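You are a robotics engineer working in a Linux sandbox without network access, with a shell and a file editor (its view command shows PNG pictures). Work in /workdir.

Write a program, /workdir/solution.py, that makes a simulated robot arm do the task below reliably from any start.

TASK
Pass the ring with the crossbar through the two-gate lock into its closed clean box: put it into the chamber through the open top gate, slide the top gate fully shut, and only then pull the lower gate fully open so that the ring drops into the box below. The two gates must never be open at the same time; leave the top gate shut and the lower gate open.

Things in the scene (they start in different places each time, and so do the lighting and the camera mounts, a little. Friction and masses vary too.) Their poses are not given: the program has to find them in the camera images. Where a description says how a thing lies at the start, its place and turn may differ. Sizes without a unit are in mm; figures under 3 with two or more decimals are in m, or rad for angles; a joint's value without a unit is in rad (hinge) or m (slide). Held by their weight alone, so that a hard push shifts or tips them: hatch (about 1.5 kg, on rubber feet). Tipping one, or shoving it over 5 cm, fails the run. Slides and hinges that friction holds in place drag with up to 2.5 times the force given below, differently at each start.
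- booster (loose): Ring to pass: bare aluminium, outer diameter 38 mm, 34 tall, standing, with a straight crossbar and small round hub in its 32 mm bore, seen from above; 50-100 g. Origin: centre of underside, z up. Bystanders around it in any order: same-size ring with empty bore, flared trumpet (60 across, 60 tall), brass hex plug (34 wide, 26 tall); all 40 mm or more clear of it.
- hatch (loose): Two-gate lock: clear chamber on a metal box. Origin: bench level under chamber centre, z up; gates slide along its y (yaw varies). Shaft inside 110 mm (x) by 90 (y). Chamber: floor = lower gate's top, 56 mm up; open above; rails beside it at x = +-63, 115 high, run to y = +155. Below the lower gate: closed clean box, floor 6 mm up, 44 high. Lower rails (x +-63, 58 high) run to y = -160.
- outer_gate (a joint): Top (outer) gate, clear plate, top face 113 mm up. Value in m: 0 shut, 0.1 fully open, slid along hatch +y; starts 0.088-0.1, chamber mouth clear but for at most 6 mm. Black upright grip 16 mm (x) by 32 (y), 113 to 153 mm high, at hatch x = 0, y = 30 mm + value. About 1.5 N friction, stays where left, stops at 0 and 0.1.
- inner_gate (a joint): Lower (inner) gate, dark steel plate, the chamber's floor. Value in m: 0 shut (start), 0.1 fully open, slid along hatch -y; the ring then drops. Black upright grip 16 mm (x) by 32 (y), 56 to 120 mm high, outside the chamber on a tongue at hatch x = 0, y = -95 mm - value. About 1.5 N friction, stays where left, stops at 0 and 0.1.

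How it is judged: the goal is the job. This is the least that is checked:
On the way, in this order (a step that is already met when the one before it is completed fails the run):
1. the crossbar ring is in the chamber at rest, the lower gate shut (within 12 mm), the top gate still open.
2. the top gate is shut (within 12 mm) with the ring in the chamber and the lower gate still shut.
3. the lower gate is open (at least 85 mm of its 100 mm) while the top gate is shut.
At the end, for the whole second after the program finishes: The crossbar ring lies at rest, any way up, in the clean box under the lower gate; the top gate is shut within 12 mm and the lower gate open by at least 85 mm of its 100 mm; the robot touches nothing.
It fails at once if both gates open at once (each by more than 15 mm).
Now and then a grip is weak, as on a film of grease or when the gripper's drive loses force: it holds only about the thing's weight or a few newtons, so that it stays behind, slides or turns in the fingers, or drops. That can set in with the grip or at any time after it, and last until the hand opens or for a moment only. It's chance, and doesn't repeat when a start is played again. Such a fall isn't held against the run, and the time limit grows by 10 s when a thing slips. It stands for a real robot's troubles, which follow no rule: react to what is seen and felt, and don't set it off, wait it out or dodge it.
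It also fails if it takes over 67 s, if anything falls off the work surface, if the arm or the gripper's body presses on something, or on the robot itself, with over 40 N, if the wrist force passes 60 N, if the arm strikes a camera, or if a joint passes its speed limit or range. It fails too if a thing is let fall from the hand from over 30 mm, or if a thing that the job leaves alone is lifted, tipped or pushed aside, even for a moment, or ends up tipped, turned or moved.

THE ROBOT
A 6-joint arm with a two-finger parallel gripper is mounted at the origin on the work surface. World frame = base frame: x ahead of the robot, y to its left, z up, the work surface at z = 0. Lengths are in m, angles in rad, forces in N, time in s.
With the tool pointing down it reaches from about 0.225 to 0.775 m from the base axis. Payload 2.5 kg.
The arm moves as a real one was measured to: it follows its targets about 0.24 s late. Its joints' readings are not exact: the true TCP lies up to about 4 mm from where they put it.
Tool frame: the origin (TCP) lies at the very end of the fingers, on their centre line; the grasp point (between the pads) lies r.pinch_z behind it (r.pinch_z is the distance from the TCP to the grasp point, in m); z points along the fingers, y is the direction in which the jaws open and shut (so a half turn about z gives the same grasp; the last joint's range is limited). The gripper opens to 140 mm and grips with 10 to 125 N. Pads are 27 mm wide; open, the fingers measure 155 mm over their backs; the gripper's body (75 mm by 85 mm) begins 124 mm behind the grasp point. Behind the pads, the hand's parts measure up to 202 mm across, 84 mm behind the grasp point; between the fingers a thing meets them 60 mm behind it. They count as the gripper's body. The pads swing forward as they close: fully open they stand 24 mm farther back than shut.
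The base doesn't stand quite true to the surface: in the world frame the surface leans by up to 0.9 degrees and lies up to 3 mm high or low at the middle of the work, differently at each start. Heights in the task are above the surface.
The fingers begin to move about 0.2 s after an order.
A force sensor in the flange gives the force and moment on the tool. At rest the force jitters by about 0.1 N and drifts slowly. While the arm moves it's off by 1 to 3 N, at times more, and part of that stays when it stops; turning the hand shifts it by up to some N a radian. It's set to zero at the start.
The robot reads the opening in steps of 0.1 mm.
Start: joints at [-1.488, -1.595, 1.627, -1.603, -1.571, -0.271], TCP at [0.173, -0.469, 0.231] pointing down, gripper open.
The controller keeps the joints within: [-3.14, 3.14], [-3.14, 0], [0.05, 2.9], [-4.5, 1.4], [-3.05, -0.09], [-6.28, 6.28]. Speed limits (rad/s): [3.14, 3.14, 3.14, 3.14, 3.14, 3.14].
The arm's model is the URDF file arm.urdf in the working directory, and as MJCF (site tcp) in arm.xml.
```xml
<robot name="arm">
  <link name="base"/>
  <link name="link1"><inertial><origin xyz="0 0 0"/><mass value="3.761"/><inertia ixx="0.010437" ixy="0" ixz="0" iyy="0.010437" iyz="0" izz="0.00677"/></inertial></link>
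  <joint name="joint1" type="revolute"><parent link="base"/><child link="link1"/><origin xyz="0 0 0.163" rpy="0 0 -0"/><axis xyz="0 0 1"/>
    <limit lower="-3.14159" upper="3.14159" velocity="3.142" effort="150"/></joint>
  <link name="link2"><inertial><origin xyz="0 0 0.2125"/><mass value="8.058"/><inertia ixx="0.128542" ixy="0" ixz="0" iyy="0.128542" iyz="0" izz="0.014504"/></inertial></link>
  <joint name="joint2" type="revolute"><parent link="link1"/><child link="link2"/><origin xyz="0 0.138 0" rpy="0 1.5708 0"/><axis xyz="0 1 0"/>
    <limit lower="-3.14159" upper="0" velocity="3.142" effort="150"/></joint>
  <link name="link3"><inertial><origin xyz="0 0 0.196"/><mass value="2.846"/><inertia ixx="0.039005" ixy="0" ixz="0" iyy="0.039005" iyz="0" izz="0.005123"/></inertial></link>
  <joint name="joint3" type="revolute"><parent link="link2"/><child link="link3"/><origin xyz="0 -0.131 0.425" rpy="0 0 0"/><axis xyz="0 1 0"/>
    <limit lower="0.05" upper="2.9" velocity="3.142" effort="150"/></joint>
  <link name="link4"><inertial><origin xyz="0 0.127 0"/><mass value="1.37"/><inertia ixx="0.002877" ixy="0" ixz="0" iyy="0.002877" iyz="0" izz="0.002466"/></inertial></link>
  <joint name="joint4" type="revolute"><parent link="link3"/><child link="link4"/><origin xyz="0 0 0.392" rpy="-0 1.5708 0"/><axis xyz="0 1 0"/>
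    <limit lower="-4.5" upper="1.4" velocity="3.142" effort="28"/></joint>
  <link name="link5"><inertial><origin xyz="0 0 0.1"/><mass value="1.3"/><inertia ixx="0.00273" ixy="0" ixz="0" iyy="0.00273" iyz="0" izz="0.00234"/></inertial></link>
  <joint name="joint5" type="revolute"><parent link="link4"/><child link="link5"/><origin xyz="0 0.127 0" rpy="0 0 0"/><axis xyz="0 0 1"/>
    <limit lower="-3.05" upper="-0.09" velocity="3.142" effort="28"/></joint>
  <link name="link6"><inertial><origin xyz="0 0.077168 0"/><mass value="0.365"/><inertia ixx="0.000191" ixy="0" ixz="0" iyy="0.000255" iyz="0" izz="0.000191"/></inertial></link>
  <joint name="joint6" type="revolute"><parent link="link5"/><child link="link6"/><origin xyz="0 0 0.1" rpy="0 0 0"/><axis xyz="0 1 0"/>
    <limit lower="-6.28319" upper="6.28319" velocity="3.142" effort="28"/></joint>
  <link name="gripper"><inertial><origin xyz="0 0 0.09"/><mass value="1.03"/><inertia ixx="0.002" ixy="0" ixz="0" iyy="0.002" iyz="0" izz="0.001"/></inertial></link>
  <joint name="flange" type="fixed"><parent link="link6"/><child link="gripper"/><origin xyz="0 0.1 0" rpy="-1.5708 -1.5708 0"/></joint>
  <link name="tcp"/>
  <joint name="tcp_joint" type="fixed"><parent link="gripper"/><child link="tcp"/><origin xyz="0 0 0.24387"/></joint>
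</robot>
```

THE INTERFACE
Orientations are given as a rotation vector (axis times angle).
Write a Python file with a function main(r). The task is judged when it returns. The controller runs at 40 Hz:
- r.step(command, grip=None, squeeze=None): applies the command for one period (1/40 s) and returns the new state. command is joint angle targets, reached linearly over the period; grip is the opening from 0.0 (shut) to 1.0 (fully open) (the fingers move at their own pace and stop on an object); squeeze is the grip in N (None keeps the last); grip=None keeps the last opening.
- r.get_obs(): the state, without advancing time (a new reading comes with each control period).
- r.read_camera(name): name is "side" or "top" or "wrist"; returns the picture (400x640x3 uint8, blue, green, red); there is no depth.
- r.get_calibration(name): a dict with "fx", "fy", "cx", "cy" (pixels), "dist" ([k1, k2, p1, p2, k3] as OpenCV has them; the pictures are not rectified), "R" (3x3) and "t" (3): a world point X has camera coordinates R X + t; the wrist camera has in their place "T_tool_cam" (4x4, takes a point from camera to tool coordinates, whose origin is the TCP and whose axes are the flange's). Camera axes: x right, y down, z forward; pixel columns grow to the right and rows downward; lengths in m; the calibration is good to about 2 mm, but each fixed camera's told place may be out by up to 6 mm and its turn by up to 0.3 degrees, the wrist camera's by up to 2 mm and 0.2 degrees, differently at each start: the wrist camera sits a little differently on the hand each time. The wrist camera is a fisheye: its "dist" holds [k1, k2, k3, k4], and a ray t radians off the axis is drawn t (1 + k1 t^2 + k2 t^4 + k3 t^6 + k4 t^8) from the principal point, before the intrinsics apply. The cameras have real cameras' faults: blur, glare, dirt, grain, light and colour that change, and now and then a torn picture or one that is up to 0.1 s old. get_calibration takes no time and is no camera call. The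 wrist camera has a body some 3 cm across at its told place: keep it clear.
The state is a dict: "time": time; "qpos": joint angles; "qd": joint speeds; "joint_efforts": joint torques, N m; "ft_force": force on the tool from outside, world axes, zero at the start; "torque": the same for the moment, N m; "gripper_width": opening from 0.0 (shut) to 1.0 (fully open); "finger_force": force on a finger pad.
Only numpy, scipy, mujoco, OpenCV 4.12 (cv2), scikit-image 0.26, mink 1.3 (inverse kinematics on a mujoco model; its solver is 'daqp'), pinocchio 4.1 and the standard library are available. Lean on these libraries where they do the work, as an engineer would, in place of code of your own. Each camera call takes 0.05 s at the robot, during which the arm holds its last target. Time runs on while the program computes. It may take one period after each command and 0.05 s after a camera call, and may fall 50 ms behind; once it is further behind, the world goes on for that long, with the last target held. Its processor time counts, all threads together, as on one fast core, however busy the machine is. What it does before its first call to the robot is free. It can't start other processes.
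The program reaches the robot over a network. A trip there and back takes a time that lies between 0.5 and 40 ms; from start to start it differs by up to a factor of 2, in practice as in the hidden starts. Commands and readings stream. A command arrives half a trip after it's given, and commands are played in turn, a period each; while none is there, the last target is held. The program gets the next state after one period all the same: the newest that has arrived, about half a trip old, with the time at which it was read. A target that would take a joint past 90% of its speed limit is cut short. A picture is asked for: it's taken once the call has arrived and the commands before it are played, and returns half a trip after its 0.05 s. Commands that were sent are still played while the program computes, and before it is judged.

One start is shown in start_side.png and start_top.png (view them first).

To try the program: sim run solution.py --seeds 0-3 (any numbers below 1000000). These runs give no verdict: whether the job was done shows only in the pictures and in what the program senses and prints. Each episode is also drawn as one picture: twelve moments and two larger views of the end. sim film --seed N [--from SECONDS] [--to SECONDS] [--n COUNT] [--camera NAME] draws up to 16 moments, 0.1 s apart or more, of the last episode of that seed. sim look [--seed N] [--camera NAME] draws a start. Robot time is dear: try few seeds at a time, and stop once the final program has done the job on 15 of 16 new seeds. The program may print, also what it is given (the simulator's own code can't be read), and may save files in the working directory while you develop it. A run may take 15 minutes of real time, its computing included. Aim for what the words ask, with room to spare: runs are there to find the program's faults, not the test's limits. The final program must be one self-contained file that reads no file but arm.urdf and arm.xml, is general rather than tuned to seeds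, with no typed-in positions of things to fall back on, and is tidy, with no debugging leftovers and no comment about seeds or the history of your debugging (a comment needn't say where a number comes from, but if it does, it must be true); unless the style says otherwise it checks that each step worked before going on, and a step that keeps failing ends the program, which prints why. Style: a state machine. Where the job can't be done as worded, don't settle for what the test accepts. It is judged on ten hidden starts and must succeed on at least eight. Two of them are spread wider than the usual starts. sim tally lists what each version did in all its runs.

View /workdir/start_side.png

View /workdir/start_top.png

```bash
cd /workdir; ls -la; cat arm.xml; sim --help; nproc
```

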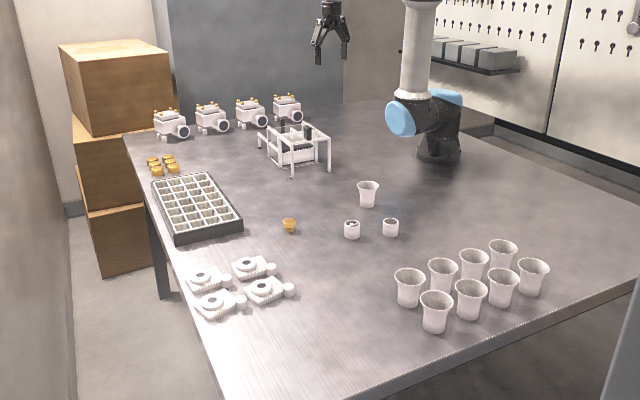

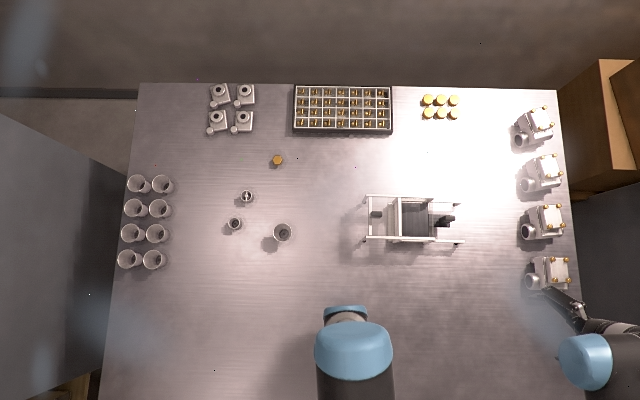

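```text
total 708
drwxr-xr-x  3 agent agent   4096 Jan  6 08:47 .
drwxr-xr-x 23 root  root    4096 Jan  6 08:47 ..
-rw-r--r--  1 agent agent   2854 Jan  1  1970 arm.urdf
-rw-r--r--  1 agent agent   1910 Jan  1  1970 arm.xml
drwxr-xr-x  2 agent agent   4096 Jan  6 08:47 pics
-rw-r--r--  1 agent agent 395156 Jan  1  1970 start_side.png
-rw-r--r--  1 agent agent 305994 Jan  1  1970 start_top.png
<mujoco model="arm">
  <compiler angle="radian" eulerseq="XYZ"/>
  <worldbody>
    <body name="link1" pos="0 0 0.163" euler="0 0 -0">
      <joint name="joint1" axis="0 0 1" range="-3.14159 3.14159" armature="2.92"/>
      <inertial pos="0 0 0" mass="3.761" fullinertia="0.010437 0.010437 0.00677 0 0 0"/>
      <body name="link2" pos="0 0.138 0" euler="0 1.5708 0">
        <joint name="joint2" axis="0 1 0" range="-3.14159 0" armature="2.93"/>
        <inertial pos="0 0 0.2125" mass="8.058" fullinertia="0.128542 0.128542 0.014504 0 0 0"/>
        <body name="link3" pos="0 -0.131 0.425" euler="0 0 0">
          <joint name="joint3" axis="0 1 0" range="0.05 2.9" armature="2.59"/>
          <inertial pos="0 0 0.196" mass="2.846" fullinertia="0.039005 0.039005 0.005123 0 0 0"/>
          <body name="link4" pos="0 0 0.392" euler="-0 1.5708 0">
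            <joint name="joint4" axis="0 1 0" range="-4.5 1.4" armature="0.304"/>
            <inertial pos="0 0.127 0" mass="1.37" fullinertia="0.002877 0.002877 0.002466 0 0 0"/>
            <body name="link5" pos="0 0.127 0" euler="0 0 0">
              <joint name="joint5" axis="0 0 1" range="-3.05 -0.09" armature="0.299"/>
              <inertial pos="0 0 0.1" mass="1.3" fullinertia="0.00273 0.00273 0.00234 0 0 0"/>
              <body name="link6" pos="0 0 0.1" euler="0 0 0">
                <joint name="joint6" axis="0 1 0" range="-6.28319 6.28319" armature="0.292"/>
                <inertial pos="0 0.077168 0" mass="0.365" fullinertia="0.000191 0.000255 0.000191 0 0 0"/>
                <body name="gripper" pos="0 0.1 0" euler="-1.5708 -1.5708 0">
                  <inertial pos="0 0 0.090" mass="1.03" diaginertia="0.002 0.002 0.001"/>
                  <site name="tcp" pos="0 0 0.24387"/>
                </body>
              </body>
            </body>
          </body>
        </body>
      </body>
    </body>
  </worldbody>
</mujoco>usage: sim [-h] {run,look,film,tally} ...

positional arguments:
  {run,look,film,tally}

options:
  -h, --help            show this help message and exit
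4
```

```bash
cd /workdir; sim run --help; sim look --help; sim film --help; for s in 0 1 2 3 4 5 6 7; do sim look --seed $s --camera top; done; ls pics
```

```text
usage: sim run [-h] [--seeds SEEDS] [--film] program

positional arguments:
  program

options:
  -h, --help     show this help message and exit
  --seeds SEEDS
  --film
usage: sim look [-h] [--seed SEED] [--camera CAMERA]

options:
  -h, --help       show this help message and exit
  --seed SEED
  --camera CAMERA
usage: sim film [-h] [--seed SEED] [--from START] [--to STOP] [--n N]
                [--camera CAMERA]

options:
  -h, --help       show this help message and exit
  --seed SEED
  --from START
  --to STOP
  --n N
  --camera CAMERA
picture: /workdir/pics/look_1.png
picture: /workdir/pics/look_2.png
picture: /workdir/pics/look_3.png
picture: /workdir/pics/look_4.png
picture: /workdir/pics/look_5.png
picture: /workdir/pics/look_6.png
picture: /workdir/pics/look_7.png
picture: /workdir/pics/look_8.png
look_1.png
look_2.png
look_3.png
look_4.png
look_5.png
look_6.png
look_7.png
look_8.png
```

```bash
cd /workdir; python -c "
import cv2,numpy as np
ims=[cv2.imread(f'pics/look_{i}.png') for i in range(1,9)]
print(ims[0].shape)
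cv2.imwrite('m.png',np.vstack([np.hstack(ims[i:i+2]) for i in range(0,8,2)]))"; sim look --seed 0 --camera wrist
```

View /workdir/m.png

View /workdir/pics/look_9.png

```text
(400, 640, 3)
picture: /workdir/pics/look_9.png
```

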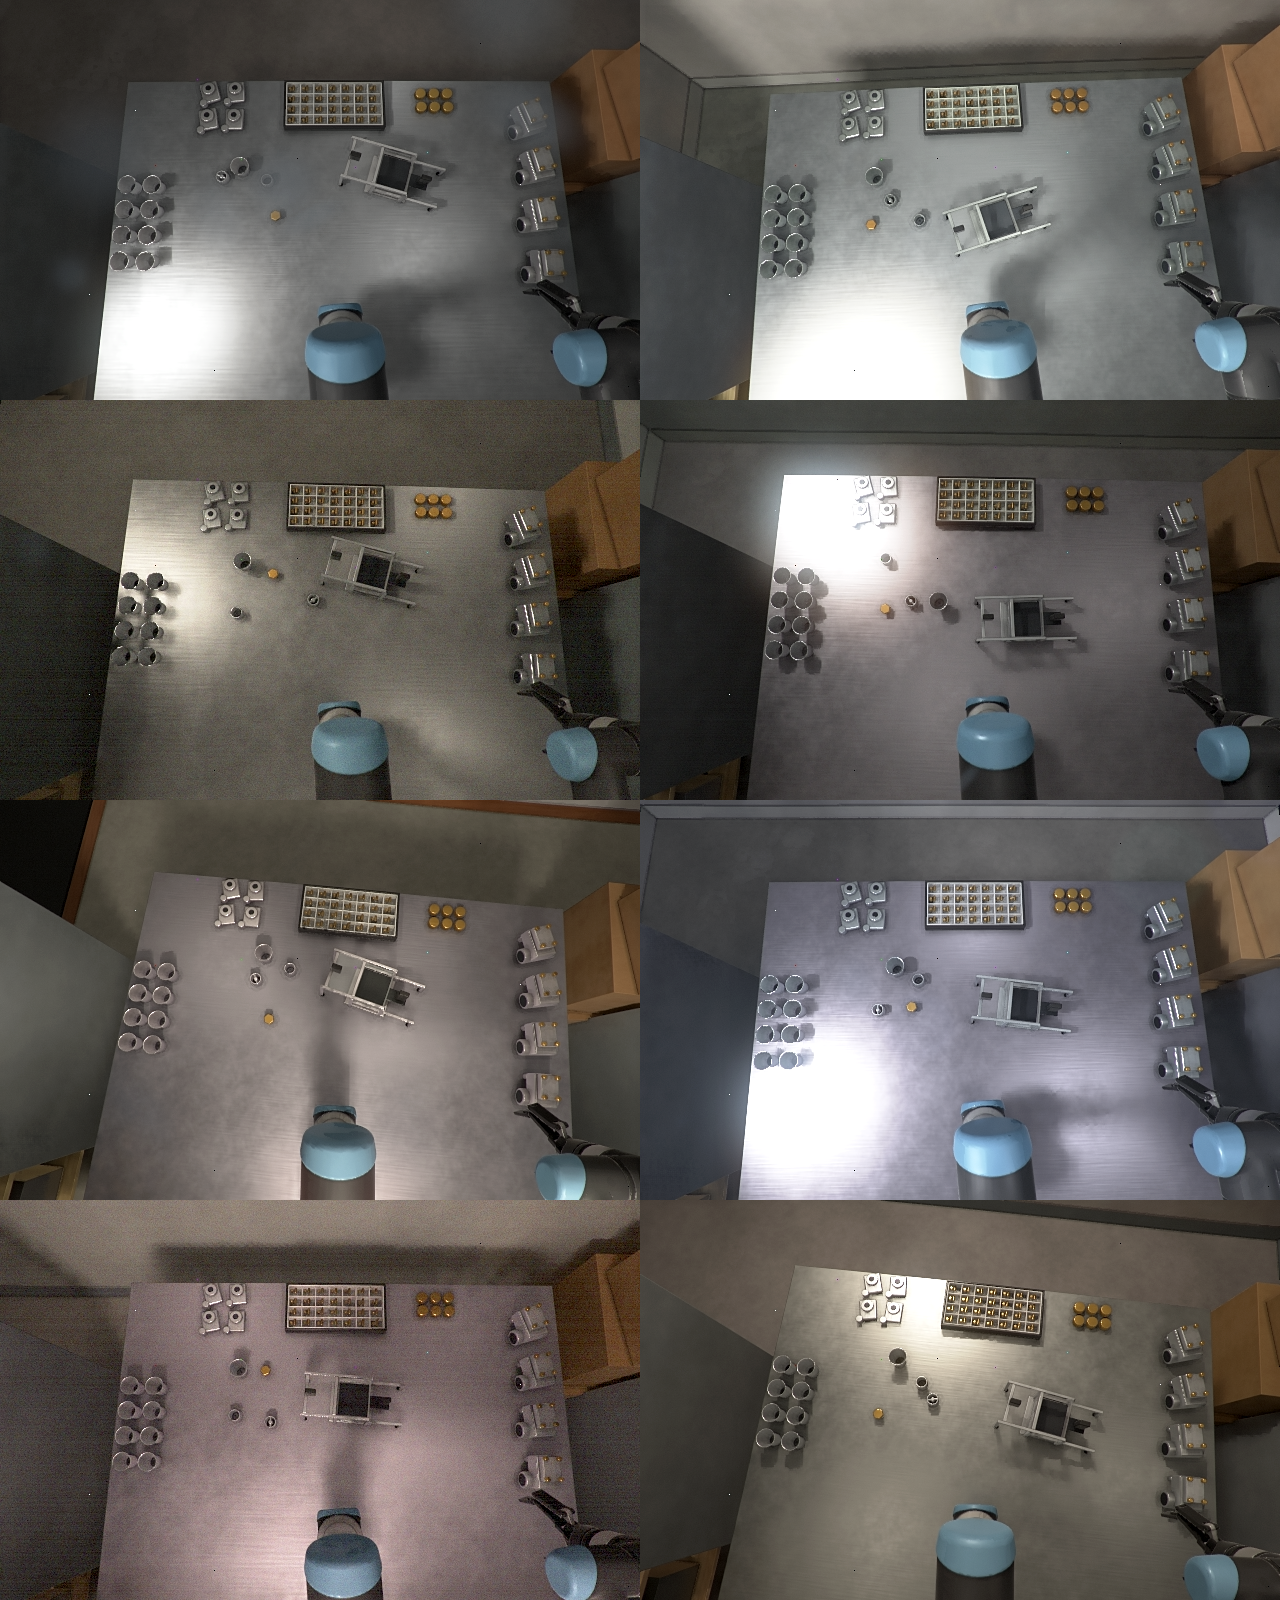

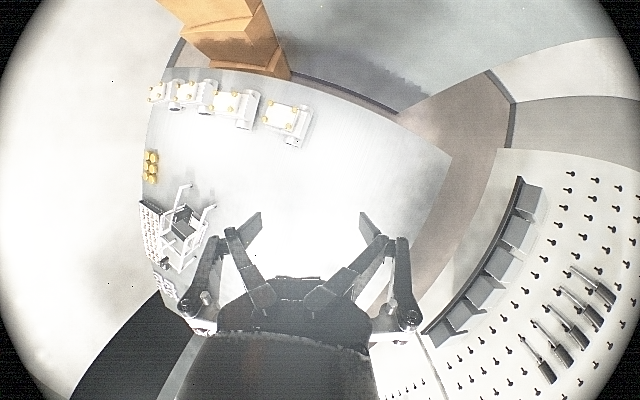

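```bash
cd /workdir; mkdir -p dev data; cat > dev/p0.py <<'E'
import numpy as np
def main(r):
    np.set_printoptions(precision=4,suppress=True)
    for n in ('side','top','wrist'):
        c=r.get_calibration(n); print(n,c)
        if 'R' in c: print('pos',-np.array(c['R']).T@np.array(c['t']))
    print(r.get_obs(), r.pinch_z, [a for a in dir(r) if a[0]!='_'])
E
sim run dev/p0.py --seeds 0-1
```

```text
seed 0: ran (1.3 s)
  peaks (forces smoothed over 0.04 s; joint_speed as a share of its limit): {'wrist_N': 0.03, 'joint_speed': 0.0}
  printed:
    side {'fx': 489.59, 'fy': 489.59, 'cx': 316.41, 'cy': 177.19, 'dist': array([0., 0., 0., 0., 0.]), 'R': array([[-0.9111,  0.4116,  0.023 ],
           [ 0.1511,  0.3852, -0.9104],
           [-0.3836, -0.826 , -0.4131]]), 't': array([ 0.4478, -0.0667,  1.6406])}
    pos [1.0473 1.1965 0.6068]
    top {'fx': 360.09444444444443, 'fy': 359.6388888888889, 'cx': 323.3777777777778, 'cy': 199.73888888888888, 'dist': array([-0.0562,  0.0644,  0.0006,  0.0008, -0.0208]), 'R': array([[-0.0073, -1.    , -0.0066],
           [-0.9817,  0.0084, -0.1903],
           [ 0.1904,  0.0051, -0.9817]]), 't': array([0.0612, 0.5138, 1.0813])}
    pos [0.299  0.0514 1.1597]
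    wrist {'fx': 152.5, 'fy': 152.2, 'cx': 320.5, 'cy': 197.15, 'dist': array([ 0.1013, -0.0175,  0.    ,  0.    ]), 'T_tool_cam': array([[-0.0009, -0.968 , -0.251 ,  0.0841],
           [ 1.    , -0.0009,  0.0001,  0.0168],
           [-0.0004, -0.251 ,  0.968 , -0.2236],
           [ 0.    ,  0.    ,  0.    ,  1.    ]])}
    {'time': 0.0, 'qpos': array([-1.4883, -1.5945,  1.6272, -1.6035, -1.5708, -0.2713]), 'qd': array([ 0.0002, -0.0004, -0.0004, -0.0009, -0.0005,  0.0001]), 'joint_efforts': array([ -0.1258, -22.2859, -23.7281,  -2.67  ,  -0.0011,   0.0063]), 'ft_force': array([0., 0., 0.]), 'torque': array([-0.    , -0.0007,  0.0004]), 'finger_force': 0.0, 'gripper_width': 0.9998357142857142} 0.0188 ['MotionError', 'get_calibration', 'get_obs', 'pinch_z', 'read_camera', 'step']
seed 1: ran (1.3 s)
  peaks (forces smoothed over 0.04 s; joint_speed as a share of its limit): {'wrist_N': 0.02, 'joint_speed': 0.0}
  printed:
    side {'fx': 489.59, 'fy': 489.59, 'cx': 316.41, 'cy': 177.19, 'dist': array([0., 0., 0., 0., 0.]), 'R': array([[-0.9023,  0.4309, -0.01  ],
           [ 0.184 ,  0.3641, -0.913 ],
           [-0.3898, -0.8257, -0.4078]]), 't': array([ 0.4331, -0.0877,  1.6605])}
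    pos [1.0543 1.2163 0.6014]
    top {'fx': 360.09444444444443, 'fy': 359.6388888888889, 'cx': 323.3777777777778, 'cy': 199.73888888888888, 'dist': array([-0.0562,  0.0644,  0.0006,  0.0008, -0.0208]), 'R': array([[-0.042 , -0.9991, -0.0079],
           [-0.9816,  0.0427, -0.1863],
           [ 0.1865, -0.0001, -0.9825]]), 't': array([0.0942, 0.5073, 1.1048])}
    pos [0.2958 0.0726 1.1807]
    wrist {'fx': 152.5, 'fy': 152.2, 'cx': 320.5, 'cy': 197.15, 'dist': array([ 0.1013, -0.0175,  0.    ,  0.    ]), 'T_tool_cam': array([[-0.0009, -0.968 , -0.251 ,  0.0841],
           [ 1.    , -0.0009,  0.0001,  0.0168],
           [-0.0004, -0.251 ,  0.968 , -0.2236],
           [ 0.    ,  0.    ,  0.    ,  1.    ]])}
    {'time': 0.0, 'qpos': array([-1.4883, -1.5945,  1.6272, -1.6035, -1.5708, -0.2713]), 'qd': array([-0.    , -0.0001, -0.001 , -0.0001,  0.0002,  0.001 ]), 'joint_efforts': array([  0.304 , -22.6585, -23.6978,  -2.6519,   0.0409,   0.0147]), 'ft_force': array([0., 0., 0.]), 'torque': array([0.0081, 0.0054, 0.0031]), 'finger_force': 0.0, 'gripper_width': 0.9998357142857142} 0.0188 ['MotionError', 'get_calibration', 'get_obs', 'pinch_z', 'read_camera', 'step']
2 run
```

```bash
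cd /workdir; cat > dev/p1.py <<'E'
import numpy as np, mujoco, pickle, time, os
from scipy.spatial.transform import Rotation as Rot
m=mujoco.MjModel.from_xml_path('arm.xml'); d=mujoco.MjData(m)
def fk(q):
    d.qpos[:]=q; mujoco.mj_kinematics(m,d); mujoco.mj_comPos(m,d)
    return d.site_xpos[0].copy(), d.site_xmat[0].reshape(3,3).copy()
def down(y): return np.array([[np.cos(y),np.sin(y),0],[np.sin(y),-np.cos(y),0],[0,0,-1]])
def ik(p,R,q):
    q=q.copy(); J=np.zeros((6,6))
    for i in range(20):
        pp,RR=fk(q); e=np.r_[p-pp,Rot.from_matrix(R@RR.T).as_rotvec()]
        if abs(e).max()<1e-6: break
        mujoco.mj_jacSite(m,d,J[:3],J[3:],0); q+=np.linalg.solve(J,e)
    return q
def main(r):
    o=r.get_obs(); q=o['qpos'].copy(); p,R=fk(q); yaw=np.arctan2(R[1,0],R[0,0]); print(p,yaw)
    out={'cal':{n:r.get_calibration(n) for n in('top','side','wrist')},'shots':[],'log':[]}
    def shot(n): 
        im=r.read_camera(n); out['shots'].append((n,im,r.get_obs()))
    for n in('top','top','top','side','side'): shot(n)
    for P,Y,T,g in [((.45,-.13,.22),0,1.8,1),((.45,-.13,.22),-1.57,1.2,1),((.45,.05,.22),0,1.2,1),((.45,.22,.11),0,1.2,1),((.53,.14,.11),1.57,1.2,.4)]:
        P=np.array(P); n=int(T*40)
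        for i in range(1,n+1):
            s=i/n; s=s**3*(10-15*s+6*s*s)
            q=ik(p+(P-p)*s,down(yaw+(Y-yaw)*s),q); o=r.step(q,grip=g); out['log'].append((q,o))
        p,yaw=P,Y
        for i in range(20): o=r.step(q); out['log'].append((q,o))
        shot('wrist'); shot('wrist')
    k=len([f for f in os.listdir('data') if f.startswith('a')])
    pickle.dump(out,open(f'data/a{k}.pkl','wb')); print(k)
E
sim run dev/p1.py --seeds 0-0;sim run dev/p1.py --seeds 2-2; sim run dev/p1.py --seeds 3-3
python -c "
import pickle,cv2,numpy as np
D=[pickle.load(open(f'data/a{k}.pkl','rb')) for k in range(3)]
cv2.imwrite('m.png',np.vstack([np.hstack([d['shots'][i][1] for d in D]) for i in (5,7,11,13)]))"
```

View /workdir/m.png

```text
seed 0: ran (11.28 s)
  peaks (forces smoothed over 0.04 s; joint_speed as a share of its limit): {'wrist_N': 0.98, 'joint_speed': 0.78}
  printed:
    [ 0.17323705 -0.46903774  0.23119272] -1.2169883267939277
    0
seed 0 drawn, picture: /workdir/pics/film_3_0.png
1 run
seed 2: ran (11.25 s)
  peaks (forces smoothed over 0.04 s; joint_speed as a share of its limit): {'wrist_N': 0.98, 'joint_speed': 0.78}
  printed:
    [ 0.17323705 -0.46903774  0.23119272] -1.2170003267939276
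    1
seed 2 drawn, picture: /workdir/pics/film_4_2.png
1 run
seed 3: ran (11.26 s)
  peaks (forces smoothed over 0.04 s; joint_speed as a share of its limit): {'wrist_N': 0.99, 'joint_speed': 0.78}
  printed:
    [ 0.17323705 -0.46903774  0.23119272] -1.2170003267939276
    2
seed 3 drawn, picture: /workdir/pics/film_5_3.png
1 run
```

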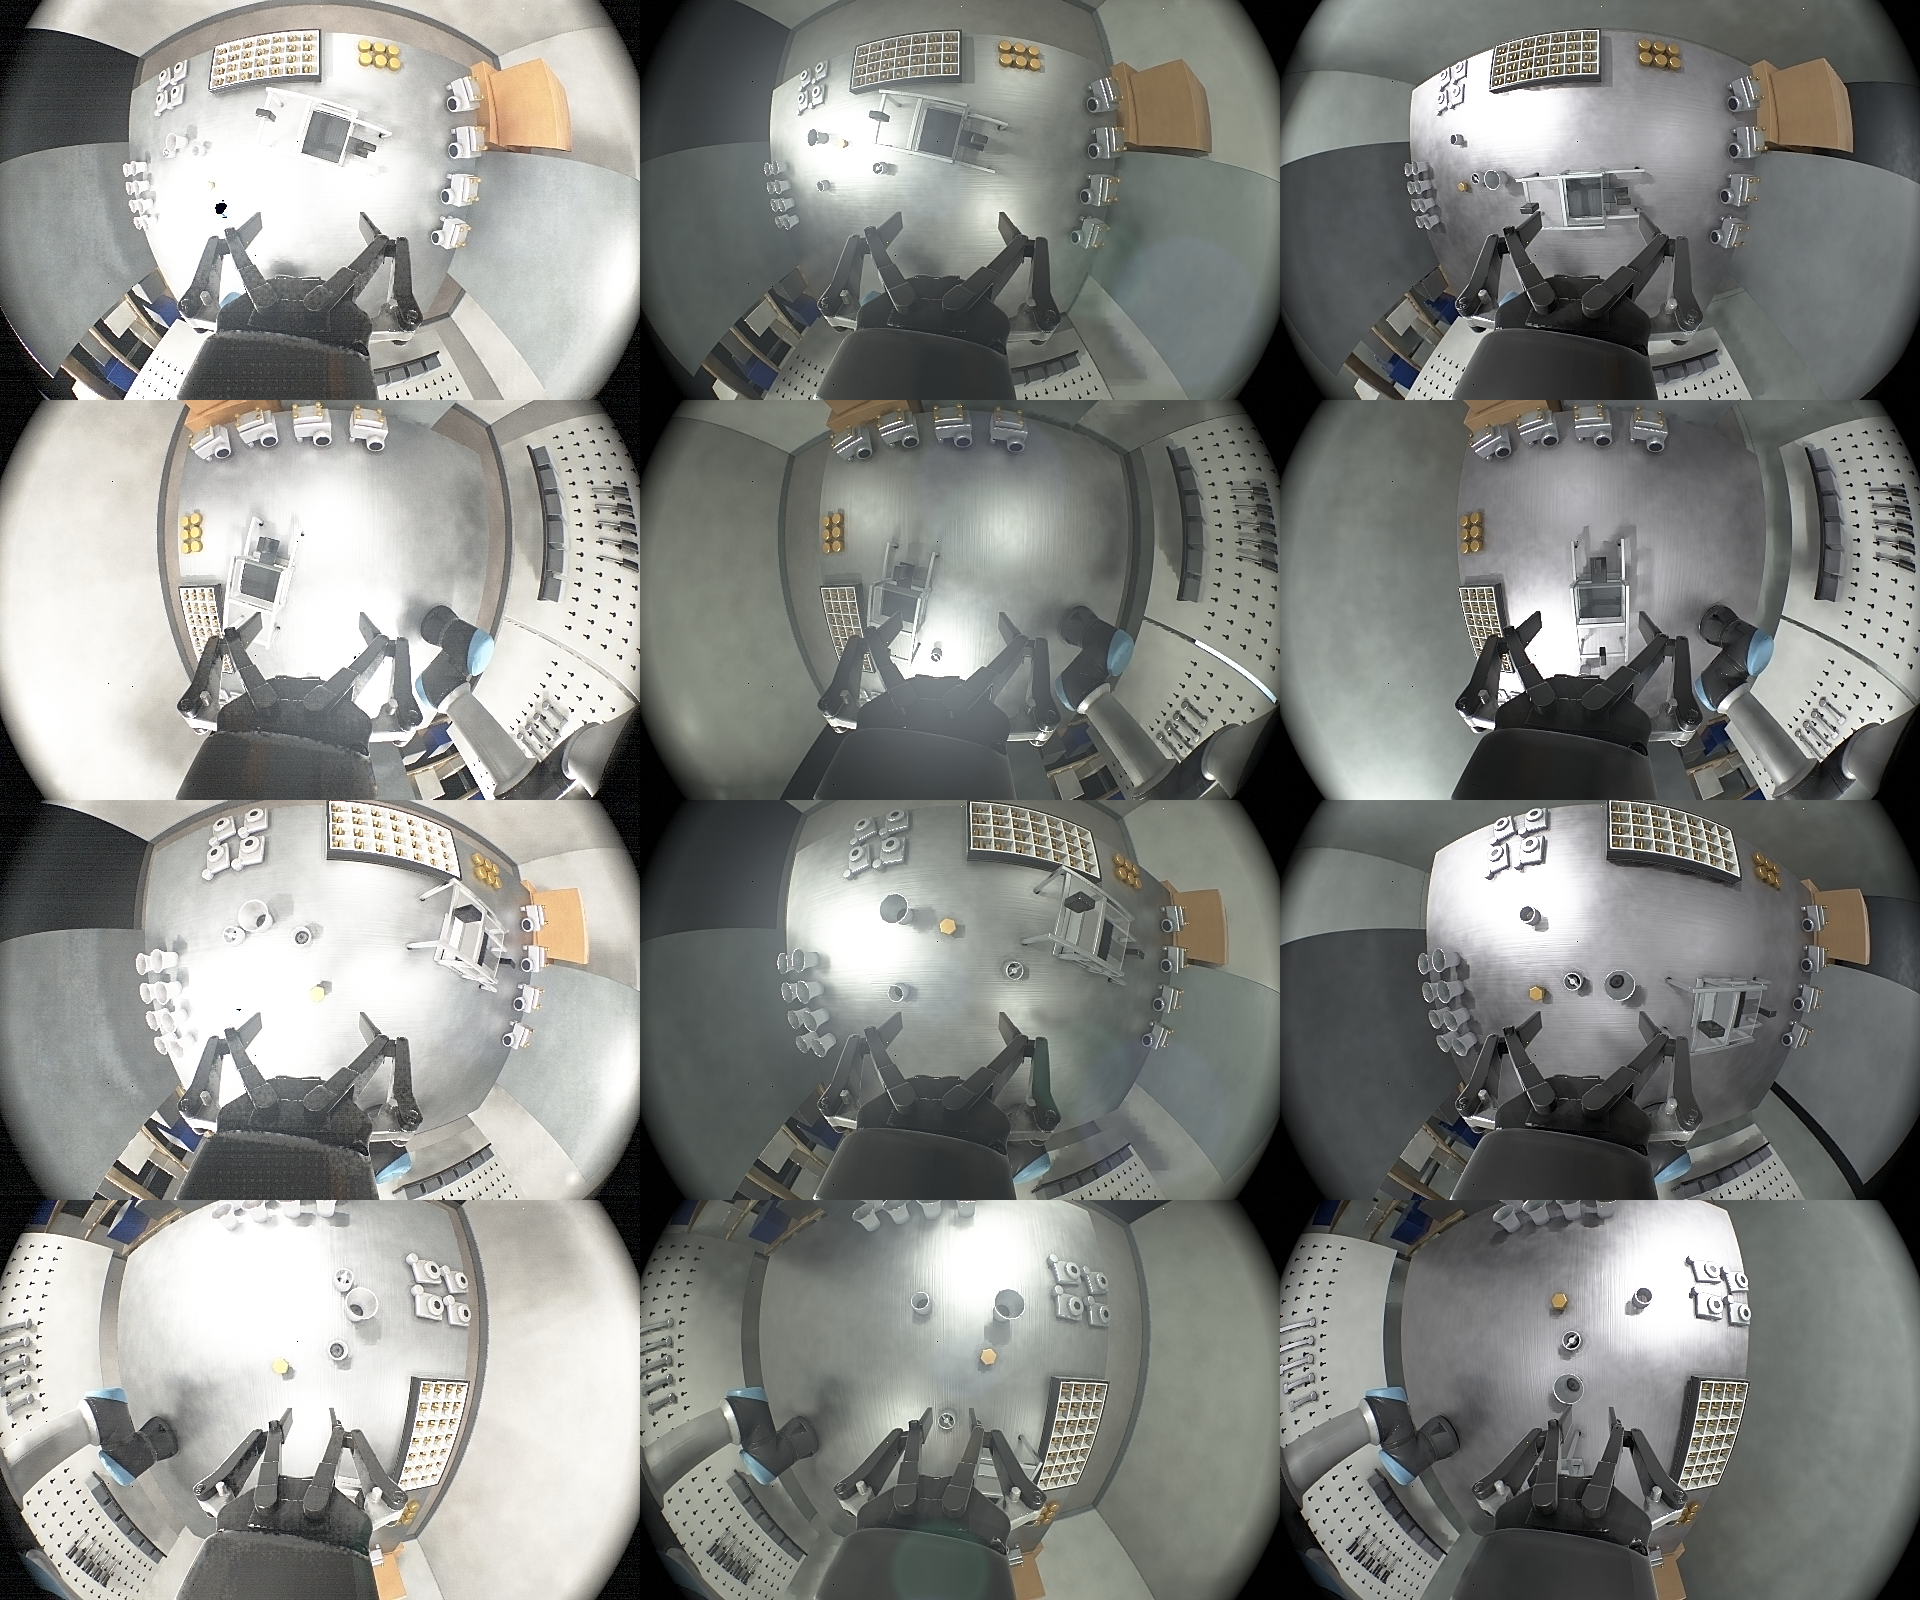

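```bash
cd /workdir; python -c "
import pickle,cv2,numpy as np
D=[pickle.load(open(f'data/a{k}.pkl','rb')) for k in range(3)]
def c(k,i,x,y,w=80,h=60): 
    return cv2.resize(D[k]['shots'][i][1][y-h:y+h,x-w:x+w],(800,600),interpolation=cv2.INTER_CUBIC)
s=cv2.imread('start_side.png')
cv2.imwrite('m.png',np.vstack([np.hstack([c(0,5,325,130),c(1,5,295,130)]),np.hstack([c(2,5,305,190),c(2,7,315,200,107,80)]),np.hstack([c(1,11,460,120,93,70),cv2.resize(s[110:185,245:345],(800,600),interpolation=cv2.INTER_CUBIC)])]))
for q,o in D[0]['log'][72:130:3]: print(round(o['time'],3),np.round(q-o['qpos'],4),np.round(o['ft_force'],2))
print([ (round(o['time'],2),round(o['gripper_width'],3)) for q,o in D[0]['log'][-68:-20:2]])
"
```

View /workdir/m.png

```text
2.117 [ 0.0268  0.01   -0.008  -0.0021 -0.0001 -0.0062] [-7.61 -2.77  0.37]
2.192 [ 0.0151  0.0058 -0.0046 -0.0012 -0.0001 -0.0036] [-7.72 -2.88 -0.23]
2.267 [ 0.0083  0.0032 -0.0025 -0.0007 -0.0001 -0.002 ] [-7.79 -2.98  0.22]
2.342 [ 0.0045  0.0017 -0.0014 -0.0004 -0.     -0.0011] [-7.44 -3.01 -0.22]
2.417 [ 0.0024  0.0009 -0.0008 -0.0002 -0.     -0.0006] [-7.73 -3.38 -0.56]
2.492 [ 0.0013  0.0005 -0.0004 -0.0001 -0.     -0.0003] [-7.87 -3.58 -0.5 ]
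2.567 [ 0.0007  0.0003 -0.0002 -0.0001 -0.     -0.0002] [-7.66 -3.61 -0.18]
2.758 [ 0.0001  0.0001 -0.     -0.     -0.      0.001 ] [-7.65 -3.4  -0.39]
2.833 [ 0.0001  0.     -0.      0.     -0.      0.0149] [-7.56 -3.5  -0.21]
2.908 [ 0.      0.     -0.     -0.     -0.      0.0533] [-7.53 -3.75 -0.2 ]
2.983 [0.    0.    0.    0.    0.    0.117] [-7.51 -3.54 -0.05]
3.058 [ 0.      0.      0.      0.     -0.      0.1994] [-7.14 -3.18  0.12]
3.133 [0.     0.     0.     0.     0.     0.2899] [-7.48 -3.   -0.32]
3.208 [ 0.      0.      0.     -0.     -0.      0.3771] [-7.33 -3.05 -0.22]
3.283 [ 0.     -0.     -0.     -0.      0.      0.4508] [-6.2  -2.21 -0.2 ]
3.358 [ 0.      0.      0.     -0.     -0.      0.5024] [-5.91 -2.34 -0.52]
3.433 [ 0.      0.     -0.     -0.     -0.      0.5263] [-5.05 -0.65  0.75]
3.508 [ 0.      0.     -0.     -0.     -0.      0.5198] [-3.06  0.09 -0.99]
3.583 [ 0.      0.      0.     -0.     -0.      0.4833] [-2.58 -0.22 -0.14]
3.658 [ 0.      0.      0.     -0.     -0.      0.4204] [-2.05 -0.33 -0.75]
[(8.18, 1.0), (8.23, 1.0), (8.28, 1.0), (8.33, 1.0), (8.38, 0.984), (8.43, 0.9), (8.48, 0.811), (8.53, 0.722), (8.58, 0.632), (8.63, 0.543), (8.68, 0.453), (8.73, 0.402), (8.78, 0.4), (8.83, 0.4), (8.88, 0.4), (8.93, 0.4), (8.98, 0.4), (9.03, 0.4), (9.08, 0.4), (9.13, 0.4), (9.18, 0.4), (9.23, 0.4), (9.28, 0.4), (9.33, 0.4)]
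```

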